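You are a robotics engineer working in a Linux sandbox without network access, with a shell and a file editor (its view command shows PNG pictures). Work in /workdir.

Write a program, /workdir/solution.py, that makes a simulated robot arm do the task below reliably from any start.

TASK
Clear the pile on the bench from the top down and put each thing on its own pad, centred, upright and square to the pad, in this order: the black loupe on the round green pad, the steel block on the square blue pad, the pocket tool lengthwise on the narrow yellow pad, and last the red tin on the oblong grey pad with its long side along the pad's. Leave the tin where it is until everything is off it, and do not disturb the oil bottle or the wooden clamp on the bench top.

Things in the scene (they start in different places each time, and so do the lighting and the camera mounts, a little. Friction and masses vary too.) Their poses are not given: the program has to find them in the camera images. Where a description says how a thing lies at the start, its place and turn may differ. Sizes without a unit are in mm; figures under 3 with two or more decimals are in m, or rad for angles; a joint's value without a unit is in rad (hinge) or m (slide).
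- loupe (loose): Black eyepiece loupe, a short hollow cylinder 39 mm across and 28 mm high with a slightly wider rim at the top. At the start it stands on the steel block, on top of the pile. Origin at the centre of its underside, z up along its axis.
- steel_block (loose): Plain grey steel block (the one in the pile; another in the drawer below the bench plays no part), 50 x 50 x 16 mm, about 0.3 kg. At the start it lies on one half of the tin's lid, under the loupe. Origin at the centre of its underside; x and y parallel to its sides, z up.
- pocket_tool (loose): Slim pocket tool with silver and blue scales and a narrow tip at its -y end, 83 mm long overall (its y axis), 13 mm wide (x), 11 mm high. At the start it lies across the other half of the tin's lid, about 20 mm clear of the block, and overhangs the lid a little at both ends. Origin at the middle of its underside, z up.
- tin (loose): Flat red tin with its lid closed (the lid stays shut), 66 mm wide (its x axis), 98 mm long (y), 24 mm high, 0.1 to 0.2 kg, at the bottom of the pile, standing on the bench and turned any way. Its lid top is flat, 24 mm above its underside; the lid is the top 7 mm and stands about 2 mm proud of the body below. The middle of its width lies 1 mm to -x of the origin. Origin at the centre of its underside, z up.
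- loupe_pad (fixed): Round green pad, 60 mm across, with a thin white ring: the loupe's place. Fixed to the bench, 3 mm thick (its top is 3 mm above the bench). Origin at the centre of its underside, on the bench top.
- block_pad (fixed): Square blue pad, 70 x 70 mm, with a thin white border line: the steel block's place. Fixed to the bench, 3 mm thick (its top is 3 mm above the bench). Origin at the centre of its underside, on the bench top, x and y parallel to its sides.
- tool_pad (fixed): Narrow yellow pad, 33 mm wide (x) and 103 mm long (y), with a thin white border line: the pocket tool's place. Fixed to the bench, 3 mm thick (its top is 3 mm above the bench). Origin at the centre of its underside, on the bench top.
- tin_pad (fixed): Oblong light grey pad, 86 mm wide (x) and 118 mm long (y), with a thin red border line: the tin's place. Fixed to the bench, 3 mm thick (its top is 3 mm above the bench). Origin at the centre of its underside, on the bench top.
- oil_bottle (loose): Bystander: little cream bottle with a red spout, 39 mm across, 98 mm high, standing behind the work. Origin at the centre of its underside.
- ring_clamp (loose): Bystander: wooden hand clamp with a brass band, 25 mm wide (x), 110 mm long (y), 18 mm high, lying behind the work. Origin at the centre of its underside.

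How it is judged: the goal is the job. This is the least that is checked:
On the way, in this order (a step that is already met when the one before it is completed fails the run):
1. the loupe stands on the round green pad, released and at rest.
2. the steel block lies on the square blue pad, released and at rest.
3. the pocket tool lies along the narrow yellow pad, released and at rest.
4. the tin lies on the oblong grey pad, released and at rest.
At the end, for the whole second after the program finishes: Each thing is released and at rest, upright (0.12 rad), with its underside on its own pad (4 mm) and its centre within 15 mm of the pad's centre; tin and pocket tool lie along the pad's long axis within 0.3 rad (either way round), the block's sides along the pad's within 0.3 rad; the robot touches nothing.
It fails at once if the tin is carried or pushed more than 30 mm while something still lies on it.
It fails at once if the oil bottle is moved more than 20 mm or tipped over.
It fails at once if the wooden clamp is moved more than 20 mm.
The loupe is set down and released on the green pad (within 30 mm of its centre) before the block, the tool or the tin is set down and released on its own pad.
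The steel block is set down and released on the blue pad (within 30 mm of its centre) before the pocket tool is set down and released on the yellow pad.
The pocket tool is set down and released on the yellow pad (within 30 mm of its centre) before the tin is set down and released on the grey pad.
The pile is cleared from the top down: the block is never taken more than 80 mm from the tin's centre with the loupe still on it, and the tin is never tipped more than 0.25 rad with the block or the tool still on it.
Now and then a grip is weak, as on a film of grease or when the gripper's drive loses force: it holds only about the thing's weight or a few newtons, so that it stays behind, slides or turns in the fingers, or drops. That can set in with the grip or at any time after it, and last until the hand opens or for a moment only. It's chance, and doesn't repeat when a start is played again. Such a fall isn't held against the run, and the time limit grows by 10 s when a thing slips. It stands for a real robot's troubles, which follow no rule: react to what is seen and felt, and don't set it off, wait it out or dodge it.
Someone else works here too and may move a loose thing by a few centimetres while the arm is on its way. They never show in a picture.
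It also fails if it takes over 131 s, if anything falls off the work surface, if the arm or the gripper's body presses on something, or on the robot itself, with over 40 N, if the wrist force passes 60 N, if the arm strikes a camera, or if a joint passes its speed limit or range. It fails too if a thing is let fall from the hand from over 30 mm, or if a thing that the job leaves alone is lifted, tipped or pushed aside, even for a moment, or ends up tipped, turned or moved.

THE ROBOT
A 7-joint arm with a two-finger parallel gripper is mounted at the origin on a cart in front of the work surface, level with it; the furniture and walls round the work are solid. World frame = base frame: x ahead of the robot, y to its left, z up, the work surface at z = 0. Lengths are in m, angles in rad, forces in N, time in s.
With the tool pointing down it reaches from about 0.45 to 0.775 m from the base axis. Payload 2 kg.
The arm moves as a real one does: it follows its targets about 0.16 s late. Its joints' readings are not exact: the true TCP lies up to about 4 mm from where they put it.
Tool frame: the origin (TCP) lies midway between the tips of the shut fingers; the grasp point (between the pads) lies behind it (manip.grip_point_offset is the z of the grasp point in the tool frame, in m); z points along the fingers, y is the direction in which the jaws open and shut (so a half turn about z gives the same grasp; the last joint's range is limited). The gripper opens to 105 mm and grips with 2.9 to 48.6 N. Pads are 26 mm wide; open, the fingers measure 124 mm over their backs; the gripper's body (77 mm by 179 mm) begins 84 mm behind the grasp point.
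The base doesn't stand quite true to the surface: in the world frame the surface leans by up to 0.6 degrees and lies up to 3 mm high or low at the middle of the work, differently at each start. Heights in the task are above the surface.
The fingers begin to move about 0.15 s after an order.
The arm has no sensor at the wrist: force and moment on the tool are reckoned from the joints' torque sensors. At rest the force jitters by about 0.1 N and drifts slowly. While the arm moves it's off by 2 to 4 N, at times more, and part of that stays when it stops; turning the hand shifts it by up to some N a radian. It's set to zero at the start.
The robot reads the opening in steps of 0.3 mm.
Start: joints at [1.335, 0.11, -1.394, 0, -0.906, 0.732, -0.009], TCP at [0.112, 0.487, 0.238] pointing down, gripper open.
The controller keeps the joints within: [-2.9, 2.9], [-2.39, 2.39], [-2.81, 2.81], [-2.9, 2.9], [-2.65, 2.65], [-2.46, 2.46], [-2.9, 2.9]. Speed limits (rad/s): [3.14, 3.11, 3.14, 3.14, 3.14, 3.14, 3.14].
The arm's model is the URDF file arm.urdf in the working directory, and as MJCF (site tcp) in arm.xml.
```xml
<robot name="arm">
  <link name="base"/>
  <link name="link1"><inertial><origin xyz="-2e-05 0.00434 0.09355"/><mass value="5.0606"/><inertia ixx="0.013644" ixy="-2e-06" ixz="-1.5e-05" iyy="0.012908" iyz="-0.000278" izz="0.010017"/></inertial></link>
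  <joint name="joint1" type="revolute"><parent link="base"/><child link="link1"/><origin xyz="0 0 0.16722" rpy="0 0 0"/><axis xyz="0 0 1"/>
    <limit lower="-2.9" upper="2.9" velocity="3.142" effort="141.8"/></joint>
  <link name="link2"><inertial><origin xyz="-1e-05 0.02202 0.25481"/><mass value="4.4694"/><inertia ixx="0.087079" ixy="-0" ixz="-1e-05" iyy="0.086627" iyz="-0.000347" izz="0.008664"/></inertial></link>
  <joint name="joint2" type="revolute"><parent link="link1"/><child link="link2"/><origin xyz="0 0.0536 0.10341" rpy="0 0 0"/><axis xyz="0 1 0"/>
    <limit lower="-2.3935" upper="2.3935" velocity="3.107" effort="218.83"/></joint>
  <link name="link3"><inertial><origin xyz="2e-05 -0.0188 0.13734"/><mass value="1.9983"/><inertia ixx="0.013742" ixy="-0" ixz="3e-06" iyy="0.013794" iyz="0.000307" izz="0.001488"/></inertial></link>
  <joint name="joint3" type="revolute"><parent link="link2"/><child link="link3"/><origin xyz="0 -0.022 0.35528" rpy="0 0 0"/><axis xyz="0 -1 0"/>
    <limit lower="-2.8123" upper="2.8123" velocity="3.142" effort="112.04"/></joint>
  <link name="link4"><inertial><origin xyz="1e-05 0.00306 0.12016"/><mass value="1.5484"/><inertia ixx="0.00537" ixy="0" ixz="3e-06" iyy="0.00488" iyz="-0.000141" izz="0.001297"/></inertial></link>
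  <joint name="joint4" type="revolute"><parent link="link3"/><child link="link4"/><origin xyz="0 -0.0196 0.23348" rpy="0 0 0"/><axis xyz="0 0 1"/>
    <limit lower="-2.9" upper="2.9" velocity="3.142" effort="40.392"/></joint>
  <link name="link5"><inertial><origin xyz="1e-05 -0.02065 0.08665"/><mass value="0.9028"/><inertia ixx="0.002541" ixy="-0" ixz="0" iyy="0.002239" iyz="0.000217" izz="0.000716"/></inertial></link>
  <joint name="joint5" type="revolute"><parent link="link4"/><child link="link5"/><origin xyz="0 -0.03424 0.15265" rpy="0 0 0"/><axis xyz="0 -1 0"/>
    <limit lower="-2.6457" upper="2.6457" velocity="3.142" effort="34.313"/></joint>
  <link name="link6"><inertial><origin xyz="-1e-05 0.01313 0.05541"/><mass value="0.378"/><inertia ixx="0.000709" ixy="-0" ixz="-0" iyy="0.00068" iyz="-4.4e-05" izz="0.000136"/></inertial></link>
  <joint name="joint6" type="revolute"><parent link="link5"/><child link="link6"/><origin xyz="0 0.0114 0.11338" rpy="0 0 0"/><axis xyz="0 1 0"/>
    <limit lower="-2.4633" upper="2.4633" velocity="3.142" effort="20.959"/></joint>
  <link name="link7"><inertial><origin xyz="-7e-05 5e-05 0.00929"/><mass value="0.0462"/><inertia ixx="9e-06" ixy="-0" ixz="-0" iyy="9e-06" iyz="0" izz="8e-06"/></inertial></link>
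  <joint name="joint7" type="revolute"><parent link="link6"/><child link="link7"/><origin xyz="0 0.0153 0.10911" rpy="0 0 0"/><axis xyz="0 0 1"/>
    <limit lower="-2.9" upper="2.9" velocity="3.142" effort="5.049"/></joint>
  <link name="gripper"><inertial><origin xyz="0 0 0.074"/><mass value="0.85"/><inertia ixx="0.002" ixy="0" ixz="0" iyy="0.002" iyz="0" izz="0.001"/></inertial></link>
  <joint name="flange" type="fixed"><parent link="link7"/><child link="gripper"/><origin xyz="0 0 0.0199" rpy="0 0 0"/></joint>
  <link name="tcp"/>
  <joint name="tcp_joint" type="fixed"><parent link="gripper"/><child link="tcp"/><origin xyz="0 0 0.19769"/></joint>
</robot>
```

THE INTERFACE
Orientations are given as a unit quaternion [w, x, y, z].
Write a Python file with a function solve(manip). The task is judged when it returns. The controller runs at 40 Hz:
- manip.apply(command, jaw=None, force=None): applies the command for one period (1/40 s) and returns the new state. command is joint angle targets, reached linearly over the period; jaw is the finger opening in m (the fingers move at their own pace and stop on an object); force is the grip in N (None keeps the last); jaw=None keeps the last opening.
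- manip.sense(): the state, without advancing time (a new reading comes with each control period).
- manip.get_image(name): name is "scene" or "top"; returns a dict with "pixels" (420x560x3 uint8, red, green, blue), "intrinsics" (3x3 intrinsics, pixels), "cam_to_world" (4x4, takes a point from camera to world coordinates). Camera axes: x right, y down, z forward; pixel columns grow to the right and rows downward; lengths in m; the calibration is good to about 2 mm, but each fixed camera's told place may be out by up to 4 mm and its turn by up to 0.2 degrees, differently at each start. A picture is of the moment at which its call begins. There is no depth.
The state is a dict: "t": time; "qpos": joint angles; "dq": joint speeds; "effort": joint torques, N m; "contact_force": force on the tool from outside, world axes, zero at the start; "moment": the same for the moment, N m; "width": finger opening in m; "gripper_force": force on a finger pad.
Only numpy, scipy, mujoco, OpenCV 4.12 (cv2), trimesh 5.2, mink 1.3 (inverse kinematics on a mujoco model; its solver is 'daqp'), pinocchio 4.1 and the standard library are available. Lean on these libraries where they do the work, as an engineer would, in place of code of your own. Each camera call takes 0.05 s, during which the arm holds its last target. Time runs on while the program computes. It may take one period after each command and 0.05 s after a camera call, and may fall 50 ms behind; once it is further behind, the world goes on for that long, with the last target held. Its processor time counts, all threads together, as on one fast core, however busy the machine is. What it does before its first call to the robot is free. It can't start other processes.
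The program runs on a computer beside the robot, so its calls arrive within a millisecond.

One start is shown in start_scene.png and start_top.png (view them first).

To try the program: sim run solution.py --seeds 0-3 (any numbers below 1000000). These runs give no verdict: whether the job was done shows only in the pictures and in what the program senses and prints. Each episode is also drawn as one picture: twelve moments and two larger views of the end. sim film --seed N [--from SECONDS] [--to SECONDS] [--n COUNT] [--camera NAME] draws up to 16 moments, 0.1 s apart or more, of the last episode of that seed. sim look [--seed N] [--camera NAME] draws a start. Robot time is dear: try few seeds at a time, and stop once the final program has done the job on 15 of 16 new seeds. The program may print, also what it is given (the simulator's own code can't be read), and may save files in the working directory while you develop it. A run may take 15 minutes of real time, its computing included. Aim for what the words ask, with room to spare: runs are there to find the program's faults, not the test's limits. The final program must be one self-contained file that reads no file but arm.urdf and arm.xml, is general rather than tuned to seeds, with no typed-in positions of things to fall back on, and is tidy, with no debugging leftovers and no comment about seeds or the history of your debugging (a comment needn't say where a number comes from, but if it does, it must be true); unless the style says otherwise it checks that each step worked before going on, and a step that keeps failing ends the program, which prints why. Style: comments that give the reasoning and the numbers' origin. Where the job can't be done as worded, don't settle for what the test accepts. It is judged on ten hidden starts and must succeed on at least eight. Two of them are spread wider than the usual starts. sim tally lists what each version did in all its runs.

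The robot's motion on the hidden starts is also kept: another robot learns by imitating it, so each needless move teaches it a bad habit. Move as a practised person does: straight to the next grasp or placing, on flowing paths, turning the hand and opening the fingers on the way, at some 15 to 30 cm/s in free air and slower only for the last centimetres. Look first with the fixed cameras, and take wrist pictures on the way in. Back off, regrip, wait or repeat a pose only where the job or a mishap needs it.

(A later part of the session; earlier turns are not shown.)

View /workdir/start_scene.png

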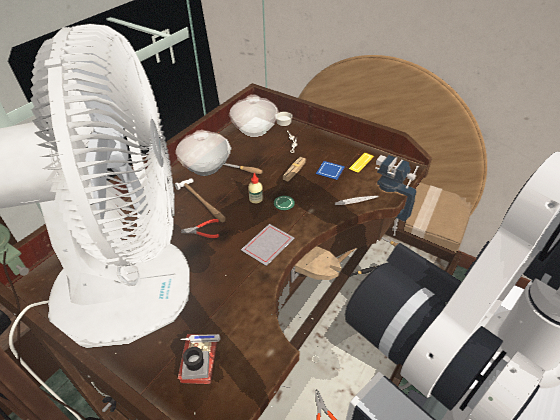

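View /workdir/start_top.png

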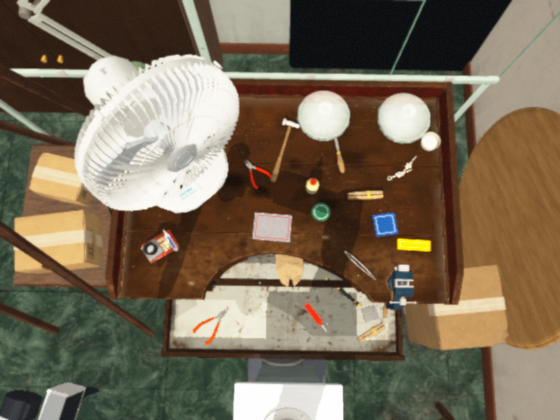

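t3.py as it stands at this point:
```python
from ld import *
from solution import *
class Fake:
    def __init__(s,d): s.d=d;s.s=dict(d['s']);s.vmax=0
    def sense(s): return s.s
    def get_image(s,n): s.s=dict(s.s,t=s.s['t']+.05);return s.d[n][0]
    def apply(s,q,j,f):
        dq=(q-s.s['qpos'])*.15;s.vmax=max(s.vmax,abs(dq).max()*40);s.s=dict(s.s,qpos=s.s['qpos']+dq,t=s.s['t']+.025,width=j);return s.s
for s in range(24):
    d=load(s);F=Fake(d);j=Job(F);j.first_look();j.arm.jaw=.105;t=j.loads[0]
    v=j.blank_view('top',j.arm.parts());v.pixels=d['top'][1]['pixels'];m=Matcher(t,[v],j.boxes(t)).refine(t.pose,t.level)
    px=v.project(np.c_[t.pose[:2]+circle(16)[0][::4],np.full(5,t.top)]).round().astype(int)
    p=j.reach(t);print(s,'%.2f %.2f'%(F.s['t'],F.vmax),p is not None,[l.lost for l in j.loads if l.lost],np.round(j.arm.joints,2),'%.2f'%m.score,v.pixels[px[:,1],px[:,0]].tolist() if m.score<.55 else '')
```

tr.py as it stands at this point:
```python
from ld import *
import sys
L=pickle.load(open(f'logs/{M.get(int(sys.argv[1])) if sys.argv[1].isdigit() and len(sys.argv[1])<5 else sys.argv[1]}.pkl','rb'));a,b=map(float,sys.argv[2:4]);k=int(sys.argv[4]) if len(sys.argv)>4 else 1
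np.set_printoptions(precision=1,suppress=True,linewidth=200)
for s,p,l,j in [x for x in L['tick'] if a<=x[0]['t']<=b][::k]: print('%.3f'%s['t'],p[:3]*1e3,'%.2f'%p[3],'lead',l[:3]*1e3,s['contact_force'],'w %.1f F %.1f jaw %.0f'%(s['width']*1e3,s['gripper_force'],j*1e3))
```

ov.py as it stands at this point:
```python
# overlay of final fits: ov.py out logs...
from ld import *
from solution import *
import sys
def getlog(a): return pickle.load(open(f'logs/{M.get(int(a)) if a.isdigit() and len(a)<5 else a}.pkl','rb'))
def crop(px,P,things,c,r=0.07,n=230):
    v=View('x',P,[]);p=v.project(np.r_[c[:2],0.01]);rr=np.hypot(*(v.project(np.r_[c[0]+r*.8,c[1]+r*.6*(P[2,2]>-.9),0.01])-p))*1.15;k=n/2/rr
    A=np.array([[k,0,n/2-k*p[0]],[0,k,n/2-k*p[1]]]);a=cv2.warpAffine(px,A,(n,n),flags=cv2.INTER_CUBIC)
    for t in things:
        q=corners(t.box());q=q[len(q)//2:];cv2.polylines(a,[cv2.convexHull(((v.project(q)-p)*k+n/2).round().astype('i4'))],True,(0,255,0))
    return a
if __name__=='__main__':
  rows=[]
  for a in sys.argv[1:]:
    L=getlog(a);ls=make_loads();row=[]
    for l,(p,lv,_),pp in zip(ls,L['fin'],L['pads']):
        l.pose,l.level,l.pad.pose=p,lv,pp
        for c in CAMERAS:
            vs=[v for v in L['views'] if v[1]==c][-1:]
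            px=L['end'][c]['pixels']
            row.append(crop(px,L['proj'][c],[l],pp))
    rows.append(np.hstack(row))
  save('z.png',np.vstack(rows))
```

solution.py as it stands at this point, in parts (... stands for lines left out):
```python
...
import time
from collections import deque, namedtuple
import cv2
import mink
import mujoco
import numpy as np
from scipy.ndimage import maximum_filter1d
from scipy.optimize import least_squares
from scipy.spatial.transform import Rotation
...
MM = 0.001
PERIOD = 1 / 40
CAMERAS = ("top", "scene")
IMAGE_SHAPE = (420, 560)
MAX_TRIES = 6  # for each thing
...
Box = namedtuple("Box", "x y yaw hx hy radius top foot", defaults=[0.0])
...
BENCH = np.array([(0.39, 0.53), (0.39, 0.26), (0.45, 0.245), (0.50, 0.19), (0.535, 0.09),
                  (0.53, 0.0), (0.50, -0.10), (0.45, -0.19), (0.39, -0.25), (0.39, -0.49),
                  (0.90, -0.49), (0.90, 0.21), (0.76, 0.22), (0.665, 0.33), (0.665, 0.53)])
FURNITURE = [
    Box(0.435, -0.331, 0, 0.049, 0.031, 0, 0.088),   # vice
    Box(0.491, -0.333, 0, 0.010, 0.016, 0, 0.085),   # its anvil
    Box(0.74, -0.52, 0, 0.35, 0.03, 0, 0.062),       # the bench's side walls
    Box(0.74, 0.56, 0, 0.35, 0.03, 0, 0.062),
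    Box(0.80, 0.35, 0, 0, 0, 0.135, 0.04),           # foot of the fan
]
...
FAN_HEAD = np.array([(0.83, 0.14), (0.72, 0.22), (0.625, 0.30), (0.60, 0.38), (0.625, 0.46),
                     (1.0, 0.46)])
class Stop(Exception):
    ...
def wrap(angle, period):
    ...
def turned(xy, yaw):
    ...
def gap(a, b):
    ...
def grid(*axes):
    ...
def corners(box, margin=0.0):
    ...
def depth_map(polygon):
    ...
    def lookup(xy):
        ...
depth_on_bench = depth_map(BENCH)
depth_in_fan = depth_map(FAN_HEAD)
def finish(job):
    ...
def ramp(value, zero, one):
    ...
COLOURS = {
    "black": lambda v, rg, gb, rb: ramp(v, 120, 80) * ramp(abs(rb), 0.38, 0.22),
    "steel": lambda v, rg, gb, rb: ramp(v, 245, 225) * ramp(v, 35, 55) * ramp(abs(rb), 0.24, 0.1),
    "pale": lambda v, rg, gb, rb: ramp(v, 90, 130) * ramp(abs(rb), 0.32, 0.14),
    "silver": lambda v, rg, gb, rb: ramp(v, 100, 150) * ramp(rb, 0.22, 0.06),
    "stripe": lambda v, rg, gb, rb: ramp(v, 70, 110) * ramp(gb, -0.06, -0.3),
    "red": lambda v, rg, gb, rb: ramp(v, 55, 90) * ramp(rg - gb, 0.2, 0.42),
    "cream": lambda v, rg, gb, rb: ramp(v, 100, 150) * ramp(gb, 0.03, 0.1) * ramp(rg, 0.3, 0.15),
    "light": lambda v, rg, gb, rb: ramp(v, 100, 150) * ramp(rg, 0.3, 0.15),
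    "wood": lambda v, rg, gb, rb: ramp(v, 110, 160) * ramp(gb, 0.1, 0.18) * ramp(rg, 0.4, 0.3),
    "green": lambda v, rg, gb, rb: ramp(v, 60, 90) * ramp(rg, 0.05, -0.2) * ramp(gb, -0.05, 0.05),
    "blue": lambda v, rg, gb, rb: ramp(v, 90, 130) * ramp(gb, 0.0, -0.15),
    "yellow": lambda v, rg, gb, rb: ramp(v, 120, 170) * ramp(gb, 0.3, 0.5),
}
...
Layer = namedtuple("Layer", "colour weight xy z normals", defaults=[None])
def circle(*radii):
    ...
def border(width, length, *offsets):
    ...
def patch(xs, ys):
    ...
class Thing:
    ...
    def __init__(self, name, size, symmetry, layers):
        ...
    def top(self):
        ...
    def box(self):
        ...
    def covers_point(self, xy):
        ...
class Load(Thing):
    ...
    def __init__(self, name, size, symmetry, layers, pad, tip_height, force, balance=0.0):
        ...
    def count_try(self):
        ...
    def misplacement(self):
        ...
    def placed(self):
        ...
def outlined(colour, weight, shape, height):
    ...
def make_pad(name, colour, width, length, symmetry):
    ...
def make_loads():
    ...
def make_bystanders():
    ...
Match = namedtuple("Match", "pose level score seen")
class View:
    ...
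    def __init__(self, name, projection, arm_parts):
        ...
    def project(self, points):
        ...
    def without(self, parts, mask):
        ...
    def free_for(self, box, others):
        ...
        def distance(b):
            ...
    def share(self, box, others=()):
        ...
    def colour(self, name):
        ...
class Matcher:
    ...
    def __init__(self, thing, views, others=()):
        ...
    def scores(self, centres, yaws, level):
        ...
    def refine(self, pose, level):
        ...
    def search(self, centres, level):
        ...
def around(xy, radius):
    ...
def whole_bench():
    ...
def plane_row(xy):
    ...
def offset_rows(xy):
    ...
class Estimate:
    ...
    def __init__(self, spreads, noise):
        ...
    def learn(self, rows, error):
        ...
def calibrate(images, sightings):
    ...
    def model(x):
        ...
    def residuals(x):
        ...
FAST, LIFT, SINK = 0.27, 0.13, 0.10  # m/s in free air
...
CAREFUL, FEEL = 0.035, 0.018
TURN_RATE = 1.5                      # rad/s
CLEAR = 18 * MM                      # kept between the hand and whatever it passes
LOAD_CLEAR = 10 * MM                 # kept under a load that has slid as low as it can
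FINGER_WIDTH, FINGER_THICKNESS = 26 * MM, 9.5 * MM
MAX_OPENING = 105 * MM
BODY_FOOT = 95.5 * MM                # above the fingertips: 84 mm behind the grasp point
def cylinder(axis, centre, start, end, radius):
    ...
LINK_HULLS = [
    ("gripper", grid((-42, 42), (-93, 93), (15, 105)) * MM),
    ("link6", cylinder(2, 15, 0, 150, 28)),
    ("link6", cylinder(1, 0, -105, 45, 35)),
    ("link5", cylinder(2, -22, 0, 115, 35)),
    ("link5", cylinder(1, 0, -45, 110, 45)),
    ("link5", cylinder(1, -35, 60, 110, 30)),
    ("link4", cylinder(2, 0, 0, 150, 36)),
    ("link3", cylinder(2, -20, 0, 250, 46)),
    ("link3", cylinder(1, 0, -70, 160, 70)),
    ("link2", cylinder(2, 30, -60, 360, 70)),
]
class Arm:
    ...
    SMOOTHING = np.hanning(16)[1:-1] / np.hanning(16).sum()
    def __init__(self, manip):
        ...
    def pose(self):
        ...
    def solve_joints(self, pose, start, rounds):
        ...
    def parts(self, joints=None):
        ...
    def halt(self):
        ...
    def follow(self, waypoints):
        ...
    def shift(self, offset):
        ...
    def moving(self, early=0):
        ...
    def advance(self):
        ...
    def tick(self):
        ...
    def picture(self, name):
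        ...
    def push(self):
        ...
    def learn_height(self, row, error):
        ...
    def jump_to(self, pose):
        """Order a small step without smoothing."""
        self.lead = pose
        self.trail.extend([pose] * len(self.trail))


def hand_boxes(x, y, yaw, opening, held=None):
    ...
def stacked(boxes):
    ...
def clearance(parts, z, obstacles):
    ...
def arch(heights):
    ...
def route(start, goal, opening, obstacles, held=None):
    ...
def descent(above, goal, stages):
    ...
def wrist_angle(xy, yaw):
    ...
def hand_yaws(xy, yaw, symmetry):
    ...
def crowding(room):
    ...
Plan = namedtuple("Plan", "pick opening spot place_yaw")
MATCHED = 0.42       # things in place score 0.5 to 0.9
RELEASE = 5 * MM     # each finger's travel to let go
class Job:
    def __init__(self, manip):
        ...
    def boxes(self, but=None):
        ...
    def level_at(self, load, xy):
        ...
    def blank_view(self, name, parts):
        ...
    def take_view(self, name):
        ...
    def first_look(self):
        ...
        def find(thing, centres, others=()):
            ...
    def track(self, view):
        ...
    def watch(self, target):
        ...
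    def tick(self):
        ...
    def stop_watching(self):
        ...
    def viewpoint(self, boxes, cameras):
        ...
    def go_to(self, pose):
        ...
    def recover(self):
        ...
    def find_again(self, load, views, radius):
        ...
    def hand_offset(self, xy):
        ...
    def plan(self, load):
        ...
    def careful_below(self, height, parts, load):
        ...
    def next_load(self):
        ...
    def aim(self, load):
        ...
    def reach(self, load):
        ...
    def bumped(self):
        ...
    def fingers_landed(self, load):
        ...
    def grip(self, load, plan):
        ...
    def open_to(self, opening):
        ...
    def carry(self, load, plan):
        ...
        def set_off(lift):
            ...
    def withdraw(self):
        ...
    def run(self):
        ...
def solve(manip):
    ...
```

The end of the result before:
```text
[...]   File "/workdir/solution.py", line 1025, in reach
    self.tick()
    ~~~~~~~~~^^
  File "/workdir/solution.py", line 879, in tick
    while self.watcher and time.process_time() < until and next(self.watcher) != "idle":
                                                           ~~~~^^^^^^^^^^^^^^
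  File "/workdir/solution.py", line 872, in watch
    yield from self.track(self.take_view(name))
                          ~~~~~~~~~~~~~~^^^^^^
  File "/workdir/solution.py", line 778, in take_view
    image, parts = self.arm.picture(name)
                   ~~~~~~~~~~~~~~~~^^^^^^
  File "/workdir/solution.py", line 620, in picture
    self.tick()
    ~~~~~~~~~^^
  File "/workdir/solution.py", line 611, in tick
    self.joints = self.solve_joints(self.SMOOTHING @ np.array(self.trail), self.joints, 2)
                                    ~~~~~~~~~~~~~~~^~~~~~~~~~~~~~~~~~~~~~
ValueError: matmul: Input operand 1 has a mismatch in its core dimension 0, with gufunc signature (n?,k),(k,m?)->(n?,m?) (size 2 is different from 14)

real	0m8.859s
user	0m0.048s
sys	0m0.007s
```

```bash
cd /workdir; sed -i 's/self.trail.extend(\[pose\] \* len(self.trail))/self.trail.extend([pose] * self.trail.maxlen)/' solution.py; wc -l solution.py; grep -c "def " solution.py; grep "def " solution.py | sort | uniq -d; python t3.py >o.txt && cut -c1-24 o.txt| paste - - - - && cat solution.py hook.py > dev.py && time sim run dev.py --seeds 1,3,4,5,14
```

```text
1199 solution.py
98
    def __init__(self, manip):
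    def tick(self):
0 3.25 0.72 True [] [ 0.	1 4.88 0.75 True [] [-0.	2 4.17 0.74 True [] [-0.	3 4.95 0.76 True [] [-0.
4 4.40 0.74 True [] [-0.	5 3.47 0.71 True [] [ 0.	6 4.98 0.75 True [] [-0.	7 2.75 0.59 True [] [ 0.
8 4.60 0.75 True [] [-0.	9 4.45 0.75 True [] [-0.	10 2.80 0.60 True [] [ 0	11 4.25 0.75 False [np.T
12 3.92 0.74 True [] [-0	13 3.30 0.71 True [] [ 0	14 3.25 0.70 True [] [ 0	15 4.17 0.74 True [] [-0
16 2.80 0.62 True [] [ 0	17 3.85 0.74 True [] [ 0	18 3.35 0.71 True [] [ 0	19 4.62 0.75 True [] [-0
20 4.40 0.74 True [] [-0	21 2.95 0.69 True [] [ 0	22 5.23 0.77 True [] [-0	23 5.20 0.75 True [] [-0
seed 1: ran (29.11 s, 0.21 s of it while the program computed)
  peaks (forces smoothed over 0.04 s; joint_speed as a share of its limit): {'wrist_N': 14.99, 'joint_speed': 0.45}
  printed:
    pile [ 603. -308.  240.] plane [ 0. -3.  4.]
    5.5 grip loupe True w=37.6 F=15.0 pick [ 596. -283.   49. 1047.] open 71
         touch rel err 0.3
    8.0   put [ 525. -274.   12. 1047.] nudge [0. 0.] b [0. 0. 0. 0.]
    10.0 grip steel block True w=49.8 F=30.0 pick [ 594. -282.   32. 1887.] open 68
         touch rel err -0.7
    12.2   put [ 612. -107.   10. 1508.] nudge [0. 0.] b [ 0.  1. -0. -1.]
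    12.91-12.98 scene sees pocket tool change [ -4.  -2. -78.] lost=False hand [  3. 189.  44.]
         touch abs err 1.6
    15.2 grip pocket tool True w=12.8 F=20.3 pick [ 599. -345.   26. 1820.] open 45
         touch rel err -1.0
    18.5   put [ 659.  101.    3. 3110.] nudge [0. 0.] b [0. 2. 3. 0.]
    18.56-18.73 top sees tin change [  0. -11. 173.] lost=False hand [ 59. 409.   3.]
    the tin has moved by 11 mm
    19.48-19.63 scene sees pocket tool change [-0.  7. -8.] lost=False hand [ -18. -114.   39.]
    21.9 grip tin True w=63.8 F=25.0 pick [ 604. -320.    9. 3560.] open 98
         touch rel err 0.1
    26.3   put [ 515.  331.   12. 3457.] nudge [0. 0.] b [-2.  4.  8.  3.]
    loupe: 2.5 mm from its pad's centre, turned 0.00 rad
    steel block: 2.4 mm from its pad's centre, turned 0.02 rad
    pocket tool: 6.7 mm from its pad's centre, turned 0.01 rad
    tin: 1.8 mm from its pad's centre, turned 0.01 rad
    log 494648 t=27.7 views 25
seed 3: ran (19.5 s, 0.12 s of it while the program computed)
  peaks (forces smoothed over 0.04 s; joint_speed as a share of its limit): {'wrist_N': 1.59, 'joint_speed': 0.2}
  printed:
    pile [ 597. -337.  259.] plane [-0.  1. -2.]
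    4.08-4.15 scene sees loupe change [0. 0. 0.] lost=True hand [-7. 41. 95.]
    4.2 RECOVER ['loupe']
    5.7 found [('[ 587. -311.    0.]', 40), ('[ 588. -313.  300.]', 24), ('[ 605. -370. 1940.]', 24), ('[ 597. -337.  259.]', 0)]
    6.7 RECOVER ['loupe']
    8.1 found [('[ 587. -311.    0.]', 40), ('[ 588. -313.  303.]', 24), ('[ 604. -370. 1942.]', 24), ('[ 597. -337.  259.]', 0)]
    9.2 RECOVER ['loupe']
    10.6 found [('[ 587. -311.    0.]', 40), ('[ 588. -313.  306.]', 24), ('[ 604. -370. 1942.]', 24), ('[ 597. -337.  259.]', 0)]
    11.7 RECOVER ['loupe']
    13.1 found [('[ 587. -311.    0.]', 40), ('[ 588. -313.  308.]', 24), ('[ 604. -370. 1942.]', 24), ('[ 597. -337.  259.]', 0)]
    14.2 RECOVER ['loupe']
    15.6 found [('[ 587. -311.    0.]', 40), ('[ 588. -313.  306.]', 24), ('[ 604. -370. 1942.]', 24), ('[ 597. -337.  259.]', 0)]
    16.6 RECOVER ['loupe']
    18.1 found [('[ 587. -311.    0.]', 40), ('[ 588. -312.  308.]', 24), ('[ 604. -370. 1943.]', 24), ('[ 597. -337.  259.]', 0)]
    stopped: the loupe is not on the green pad after 6 tries
    log 3d072b t=18.1 views 44
seed 4: ran (28.44 s, 0.22 s of it while the program computed)
  peaks (forces smoothed over 0.04 s; joint_speed as a share of its limit): {'wrist_N': 17.02, 'joint_speed': 0.46}
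  printed:
    pile [ 671. -131. 3067.] plane [ 0. -0. -2.]
    5.1 grip loupe True w=37.6 F=15.0 pick [ 671. -107.   49. 1309.] open 71
         touch rel err 0.4
    8.1   put [ 589. -404.   12.  785.] nudge [0. 0.] b [0. 0. 0. 0.]
    9.67-9.74 scene sees loupe change [ 0. -6.  0.] lost=False hand [ 68. 250.  61.]
    10.8 grip steel block True w=49.8 F=30.0 pick [ 668. -105.   32.  -47.] open 82
         touch rel err 0.2
    13.1   put [ 591. -282.   11. -226.] nudge [0. 0.] b [-2. -3. -2.  4.]
         touch abs err 2.7
    16.2 grip pocket tool True w=12.8 F=20.9 pick [ 661. -157.   26. 1473.] open 45
         touch rel err 2.1
    19.5   put [ 505.  330.    4. 3049.] nudge [0. 0.] b [-3. -2. -2.  5.]
    20.77-20.84 scene sees pocket tool change [ 4. -0. 17.] lost=False hand [  59. -184.   39.]
    23.1 grip tin True w=63.8 F=25.0 pick [ 673. -126.    9. 3105.] open 98
         touch rel err 2.6
    25.6   put [ 586.  156.   14. 2848.] nudge [0. 0.] b [-1. -1.  2.  6.]
    26.47-26.67 scene sees tin change [5. 1. 5.] lost=False hand [ -6. -30.  84.]
    loupe: 4.8 mm from its pad's centre, turned 0.00 rad
    steel block: 0.6 mm from its pad's centre, turned 0.02 rad
    pocket tool: 4.9 mm from its pad's centre, turned 0.01 rad
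    tin: 4.9 mm from its pad's centre, turned 0.00 rad
    log 5771a9 t=27.0 views 29
seed 5: ran (25.52 s, 0.25 s of it while the program computed)
  peaks (forces smoothed over 0.04 s; joint_speed as a share of its limit): {'wrist_N': 15.72, 'joint_speed': 0.61}
  printed:
    pile [ 587.  223. 1425.] plane [ 0. -0.  2.]
    4.2 grip loupe True w=37.6 F=15.0 pick [ 611.  220.   49. 1833.] open 71
         touch rel err -1.8
    7.2   put [ 693.  -46.   11. 1309.] nudge [0. 0.] b [0. 0. 0. 0.]
    9.8 grip steel block True w=49.8 F=30.0 pick [ 609.  217.   32. 1575.] open 82
         touch rel err 0.1
    11.9   put [ 689.  168.   11. 1246.] nudge [0. 0.] b [-0.  0.  2.  0.]
    11.97-12.05 scene sees steel block change [-1.  4. 26.] lost=False hand [ 0. -1. 11.]
         touch abs err -0.1
    14.9 grip pocket tool True w=12.8 F=20.6 pick [ 553.  231.   26. -145.] open 45
         touch rel err -0.8
    18.0   put [ 654. -132.    3.  238.] nudge [0. 0.] b [1. 2. 2. 4.]
    18.00-18.20 top sees steel block change [  2.  -4. -58.] lost=False hand [ -31. -305.    3.]
    18.00-18.20 top sees tin change [  7.   0. -13.] lost=False hand [  67. -354.    3.]
    the tin has moved by 7 mm
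    21.1 grip tin True w=63.8 F=25.0 pick [ 595.  218.    9. 1440.] open 98
    the tin has slipped out of the fingers
    21.7   put [ 578.   86.   34. 1078.] nudge [0. 0.] b [2. 2. 1. 3.]
    21.7 RECOVER ['tin']
    stopped: cannot find the tin lying upright on the bench
    log b36cde t=24.1 views 30
seed 14: ran (36.43 s, 0.28 s of it while the program computed)
  peaks (forces smoothed over 0.04 s; joint_speed as a share of its limit): {'wrist_N': 14.02, 'joint_speed': 0.46}
  printed:
    pile [567. 292.  38.] plane [0. 0. 0.]
    3.9 grip loupe True w=37.3 F=15.0 pick [ 568.  266.   49. 2094.] open 71
         touch rel err 0.3
    6.5   put [ 584.  182.   13. 1832.] nudge [0. 0.] b [0. 0. 0. 0.]
    7.79-7.87 top sees loupe change [0. 5. 0.] lost=False hand [-18.  66.  62.]
    8.8 grip steel block True w=49.8 F=30.0 pick [ 566.  269.   32. 3021.] open 82
    the steel block has slipped out of the fingers
    9.2   put [ 569.  201.   57. 2886.] nudge [0. 0.] b [-0.  3. -2.  0.]
    9.2 RECOVER ['steel block']
    10.6 found [('[ 584.  187. -262.]', 3), ('[ 562.  267. 1447.]', 24), ('[ 561.  326. 4808.]', 24), ('[567. 293.  52.]', 0)]
    12.9 grip steel block True w=49.8 F=30.0 pick [ 563.  264.   32. 3014.] open 82
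         touch rel err 2.0
    17.6   put [ 532. -381.   12. 1735.] nudge [0. 0.] b [-0.  3. -2.  0.]
         touch abs err 0.3
    22.5 grip pocket tool True w=12.8 F=20.0 pick [ 569.  323.   26. 1668.] open 45
    the grip on the pocket tool is weak
    22.9   put [ 570.  323.   26. 1668.] nudge [0. 0.] b [-0.  2. -2.  2.]
    23.2 grip pocket tool True w=12.4 F=20.0 pick [ 569.  323.   26. 1668.] open 45
         touch rel err 0.7
    27.0   put [ 648. -280.    5.    8.] nudge [0. 0.] b [-0.  2. -2.  2.]
    30.9 grip tin True w=63.8 F=25.0 pick [567. 289.   9.  37.] open 98
    33.7   put [671.  50.  19. 254.] nudge [0. 0.] b [ 1.  3. -2.  3.]
    loupe: 3.1 mm from its pad's centre, turned 0.00 rad
    steel block: 1.1 mm from its pad's centre, turned 0.02 rad
    pocket tool: 3.9 mm from its pad's centre, turned 0.02 rad
    tin: 1.6 mm from its pad's centre, turned 0.01 rad
    log 2fc144 t=35.0 views 39
seed 1 drawn, picture: /workdir/pics/film_41_1.png
seed 3 drawn, picture: /workdir/pics/film_41_3.png
seed 4 drawn, picture: /workdir/pics/film_41_4.png
seed 5 drawn, picture: /workdir/pics/film_41_5.png
seed 14 drawn, picture: /workdir/pics/film_41_14.png
5 run

real	2m18.847s
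user	0m0.042s
sys	0m0.000s
```

```bash
cd /workdir; python tr.py 1 14.3 15.6 2; echo; python tr.py 5 20.9 22.2 2; echo;  python tr.py 14 8.7 9.4 2
cat > vw.py <<'E'
# vw.py log thing t0 t1 [...]: crops of the views with the belief before each
from ov import *
A=sys.argv[1:];tiles=[]
for k in range(0,len(A),4):
    L=getlog(A[k]);i=int(A[k+1]);ls=make_loads();B=make_bystanders()
    for t,n,px,P,free,sn in L['views']:
        if float(A[k+2])<=t<=float(A[k+3]):
            for l,(p,lv,_) in zip(ls,sn): l.pose,l.level=p,lv
            v=View(n,P,[]);v.free=free;v.pixels=px;o=[l.box() for l in ls if l is not ls[i]]+FURNITURE
            m=Matcher(ls[i],[v],o).refine(ls[i].pose,ls[i].level);q=px.copy();q[free==0,1]//=2
            a=crop(q,P,[ls[i]],ls[i].pose,0.09,300);cv2.putText(a,'%s %.1f %s s%.2f v%.2f sh%.2f'%(A[k],t,n,m.score,m.seen,v.share(ls[i].box(),o)),(2,14),0,.5,(255,255,0));tiles.append(a)
while len(tiles)%6: tiles.append(tiles[0]*0)
save('z.png',np.vstack([np.hstack(tiles[i:i+6]) for i in range(0,len(tiles),6)]))
E
python vw.py 3 0 3.2 4.3 5 3 21.5 25 1 2 12 14.5 1 3 18 19.6
```

View /workdir/z.png

View /workdir/pics/film_41_5.png

```text
14.308 [ 599.9 -344.6   30.6] 1.82 lead [ 599.1 -344.5   23.5] [-2.6  1.3 -0.2] w 45.1 F 0.0 jaw 45
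14.358 [ 599.7 -344.5   29.2] 1.82 lead [ 599.1 -344.5   22.6] [-3.   1.1 -0.2] w 45.1 F 0.0 jaw 45
14.408 [ 599.5 -344.6   28.1] 1.82 lead [ 599.1 -344.5   21.7] [-3.1  1.3 -0.2] w 45.1 F 0.0 jaw 45
14.458 [ 599.4 -344.6   27. ] 1.82 lead [ 599.1 -344.5   20.8] [-3.3  1.2 -0.8] w 45.1 F 0.0 jaw 45
14.508 [ 599.4 -344.6   26. ] 1.82 lead [ 599.1 -344.5   19.9] [-3.1  1.3 -0.7] w 45.1 F 0.0 jaw 45
14.558 [ 599.4 -344.6   24.2] 1.82 lead [ 599.3 -344.6   32.2] [-4.6  2.4 12.3] w 45.1 F 6.6 jaw 45
14.608 [ 599.4 -344.6   24.2] 1.82 lead [ 599.3 -344.6   32.2] [-4.8  2.6 11.8] w 45.1 F 6.2 jaw 45
14.658 [ 599.4 -344.6   24.2] 1.82 lead [ 599.3 -344.6   32.2] [-4.7  2.6 11.6] w 45.1 F 6.2 jaw 45
14.708 [ 599.3 -344.6   24.2] 1.82 lead [ 599.3 -344.6   32.2] [-1.8  1.1  5.9] w 45.1 F 3.2 jaw 45
14.758 [ 599.2 -344.5   24.3] 1.82 lead [ 599.3 -344.6   25.7] [-1.7  0.9  2.1] w 45.1 F 1.4 jaw 0
14.808 [ 598.8 -344.3   24.2] 1.82 lead [ 599.3 -344.6   25.7] [-2.1  0.8  1.6] w 45.1 F 1.2 jaw 0
14.858 [ 598.8 -344.3   24.2] 1.82 lead [ 599.3 -344.6   25.7] [-2.   0.9  1.6] w 45.1 F 1.1 jaw 0
14.908 [ 598.7 -344.1   24.2] 1.82 lead [ 599.3 -344.6   25.7] [-4.1  3.6  2.8] w 43.9 F 1.7 jaw 0
14.958 [ 598.7 -344.2   24.2] 1.82 lead [ 599.3 -344.6   25.7] [-3.7  3.   2.3] w 37.9 F 1.5 jaw 0
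15.008 [ 598.7 -344.2   24.2] 1.82 lead [ 599.3 -344.6   25.7] [-3.6  2.3  1.7] w 30.2 F 1.1 jaw 0
15.058 [ 598.7 -344.2   24.2] 1.82 lead [ 599.3 -344.6   25.7] [-3.2  1.8  1.2] w 22.1 F 1.5 jaw 0
15.108 [ 598.7 -344.2   24.2] 1.82 lead [ 599.3 -344.6   25.7] [-2.9  1.1  0.6] w 13.4 F 2.1 jaw 0
15.158 [ 598.7 -344.2   24.2] 1.82 lead [ 599.3 -344.6   25.7] [-3.4  1.2  0.8] w 12.8 F 20.3 jaw 0
15.208 [ 598.7 -344.2   24.2] 1.82 lead [ 599.3 -344.6   28.9] [-3.3  1.2  0.9] w 12.8 F 20.3 jaw 0
15.258 [ 598.7 -344.2   24.2] 1.82 lead [ 599.3 -344.6   35.4] [-3.2  1.3  0.9] w 12.8 F 20.3 jaw 0
15.308 [ 598.7 -344.2   24.2] 1.82 lead [ 599.3 -344.6   41.9] [-3.2  1.3  0.9] w 12.8 F 20.3 jaw 0
15.358 [ 598.7 -344.2   24.2] 1.82 lead [ 602. -338.   45.] [-3.6  1.4 -0.5] w 12.8 F 20.0 jaw 0
15.408 [ 599.1 -344.4   24.5] 1.82 lead [ 606.8 -325.3   45. ] [-3.   1.  -1.1] w 12.8 F 20.0 jaw 0
15.458 [ 599.  -344.4   25.7] 1.82 lead [ 611.3 -312.6   45. ] [-2.7  0.3 -1.2] w 12.8 F 20.0 jaw 0
15.508 [ 598.6 -344.1   28.3] 1.82 lead [ 615.4 -299.8   45. ] [-2.7  0.4 -1.9] w 12.8 F 20.0 jaw 0
15.558 [ 598.5 -344.1   32.3] 1.82 lead [ 619.2 -286.8   45. ] [-3.1 -0.1 -1.8] w 12.8 F 20.0 jaw 0

20.900 [594.5 217.9   9.7] 1.44 lead [594.6 217.9   9. ] [ 2.6 -2.7  1.1] w 94.2 F 0.0 jaw 0
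20.950 [594.5 217.9   9.3] 1.44 lead [594.6 217.9   9. ] [ 2.8 -2.8  1.2] w 87.4 F 0.0 jaw 0
21.000 [594.6 217.9   9.2] 1.44 lead [594.6 217.9   9. ] [ 2.6 -2.8  1.3] w 79.0 F 0.0 jaw 0
21.050 [594.7 217.9   9.2] 1.44 lead [594.6 217.9   9. ] [ 2.7 -2.8  1.4] w 70.6 F 0.0 jaw 0
21.100 [594.8 218.    9.2] 1.44 lead [594.6 217.9   9. ] [ 2.7 -2.8  1.3] w 64.1 F 25.0 jaw 0
21.150 [594.8 218.    9.2] 1.44 lead [594.6 217.9   9. ] [ 2.9 -2.8  1.1] w 63.8 F 25.0 jaw 0
21.200 [594.8 218.    9.2] 1.44 lead [594.6 217.9  15.5] [ 3.  -2.9  1. ] w 63.8 F 25.0 jaw 0
21.250 [594.8 218.    9.2] 1.44 lead [593.  211.9  19.7] [ 2.9 -2.8  1.1] w 63.8 F 25.0 jaw 0
21.300 [594.8 218.    9.2] 1.44 lead [589.8 198.9  21.1] [ 3.1 -2.8  1. ] w 64.1 F 22.9 jaw 0
21.350 [594.8 218.    9.2] 1.44 lead [587.1 185.8  22.6] [ 2.9 -2.8  1. ] w 64.1 F 21.3 jaw 0
21.400 [594.8 218.    9.2] 1.44 lead [584.7 172.5  24.1] [ 3.4 -2.8  2.2] w 64.1 F 21.1 jaw 0
21.450 [594.2 217.8   9.2] 1.44 lead [582.8 159.3  25.6] [ 3.9 -2.6 -0.2] w 64.1 F 21.1 jaw 0
21.500 [592.9 216.4  10.4] 1.43 lead [581.2 145.9  27.1] [ 4.3 -0.6  0.4] w 64.1 F 21.1 jaw 0
21.550 [590.5 211.3  12.9] 1.42 lead [580.1 132.6  28.5] [ 2.9 -0.5 -0.4] w 63.8 F 21.1 jaw 0
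21.600 [588.5 202.7  16. ] 1.39 lead [579.2 119.2  30. ] [ 3.2 -1.6  0.5] w 63.1 F 21.1 jaw 0
21.650 [586.9 191.5  19.2] 1.36 lead [578.7 105.8  31.5] [ 2.8 -1.5 -0.1] w 63.1 F 21.1 jaw 0
21.700 [585.3 179.1  21.8] 1.33 lead [578.4  92.4  33. ] [ 3.7 -0.8  0. ] w 62.5 F 21.1 jaw 0
21.750 [585.6 166.7  25.2] 1.29 lead [577.6  80.2  37. ] [ 2.3  1.3 10.6] w 47.9 F 15.5 jaw 0
21.800 [585.4 154.   28.4] 1.26 lead [576.   69.3  43.5] [ 2.4  3.1 12.5] w 33.9 F 23.3 jaw 0
21.850 [584.8 140.9  30.6] 1.22 lead [574.4  58.4  50. ] [3.  1.7 9.3] w 28.0 F 22.7 jaw 0
21.900 [583.4 127.4  32. ] 1.19 lead [572.8  47.5  56.5] [2.6 2.1 8.3] w 25.2 F 22.2 jaw 0
21.950 [581.7 113.9  33.4] 1.15 lead [571.2  36.6  63. ] [ 3.8 -1.1  6.3] w 23.0 F 21.7 jaw 0
22.000 [580.  100.7  35.4] 1.12 lead [569.6  25.7  69.5] [ 3.4 -0.5  4.6] w 20.5 F 20.9 jaw 0
22.050 [578.5  88.2  38.4] 1.09 lead [568.1  14.8  76. ] [ 3.8 -1.6  3.1] w 17.1 F 19.5 jaw 0
22.100 [577.4  76.2  42.5] 1.07 lead [566.5   3.9  82.5] [ 3.3 -1.5  1.7] w 14.0 F 18.7 jaw 0
22.150 [576.6  64.7  47.6] 1.05 lead [564.9  -7.   89. ] [ 3.  -0.2 -0.4] w 10.6 F 17.9 jaw 0
22.200 [575.1  53.5  53.5] 1.02 lead [563.3 -17.9  95.5] [ 3.8 -2.  -1.2] w 5.3 F 20.5 jaw 0

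8.717 [566.4 269.3  32. ] 3.02 lead [566.2 269.3  31.5] [-2.1  1.5  1.4] w 50.4 F 0.5 jaw 0
8.767 [566.5 269.4  32. ] 3.02 lead [566.2 269.3  31.5] [-0.9  1.4  1.7] w 49.8 F 30.0 jaw 0
8.817 [566.5 269.4  32. ] 3.02 lead [566.2 269.3  34.8] [-1.   1.7  1.9] w 49.8 F 30.0 jaw 0
8.867 [566.5 269.4  32. ] 3.02 lead [566.2 269.3  41.3] [-1.   1.5  1.8] w 49.8 F 30.0 jaw 0
8.917 [566.5 269.4  32. ] 3.02 lead [566.2 269.3  47.8] [-1.1  1.4  1.6] w 49.8 F 26.9 jaw 0
8.967 [566.5 269.4  32. ] 3.02 lead [566.2 269.3  54.3] [-1.   1.4  1.4] w 49.8 F 21.5 jaw 0
9.017 [566.5 269.4  32. ] 3.02 lead [566.  261.5  57. ] [-1.   1.6  1.6] w 49.8 F 20.9 jaw 0
9.067 [566.5 269.4  32. ] 3.02 lead [565.8 248.   57. ] [-1.   1.4  1.5] w 49.8 F 20.8 jaw 0
9.117 [566.  269.2  32.2] 3.02 lead [566.2 234.5  57. ] [-0.9  1.8 -2.3] w 49.8 F 20.8 jaw 0
9.167 [564.2 268.3  34.1] 3.02 lead [566.9 221.   57. ] [ 0.5  1.8 -2.4] w 49.8 F 20.8 jaw 0
9.217 [562.3 267.4  38. ] 3.02 lead [568.1 207.6  57. ] [ 0.   1.1 -2.3] w 48.5 F 20.4 jaw 0
9.267 [562.6 265.9  43.9] 3.02 lead [568.5 194.6  59.6] [-1.9  2.  -0.8] w 31.1 F 0.0 jaw 0
9.317 [565.2 261.6  50.7] 3.00 lead [567.9 182.2  64.8] [-2.1  1.8  0.1] w 14.0 F 0.0 jaw 0
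9.367 [567.3 253.3  56. ] 2.99 lead [567.2 169.7  70. ] [-0.   2.1 -0.1] w 5.0 F 0.0 jaw 0
```

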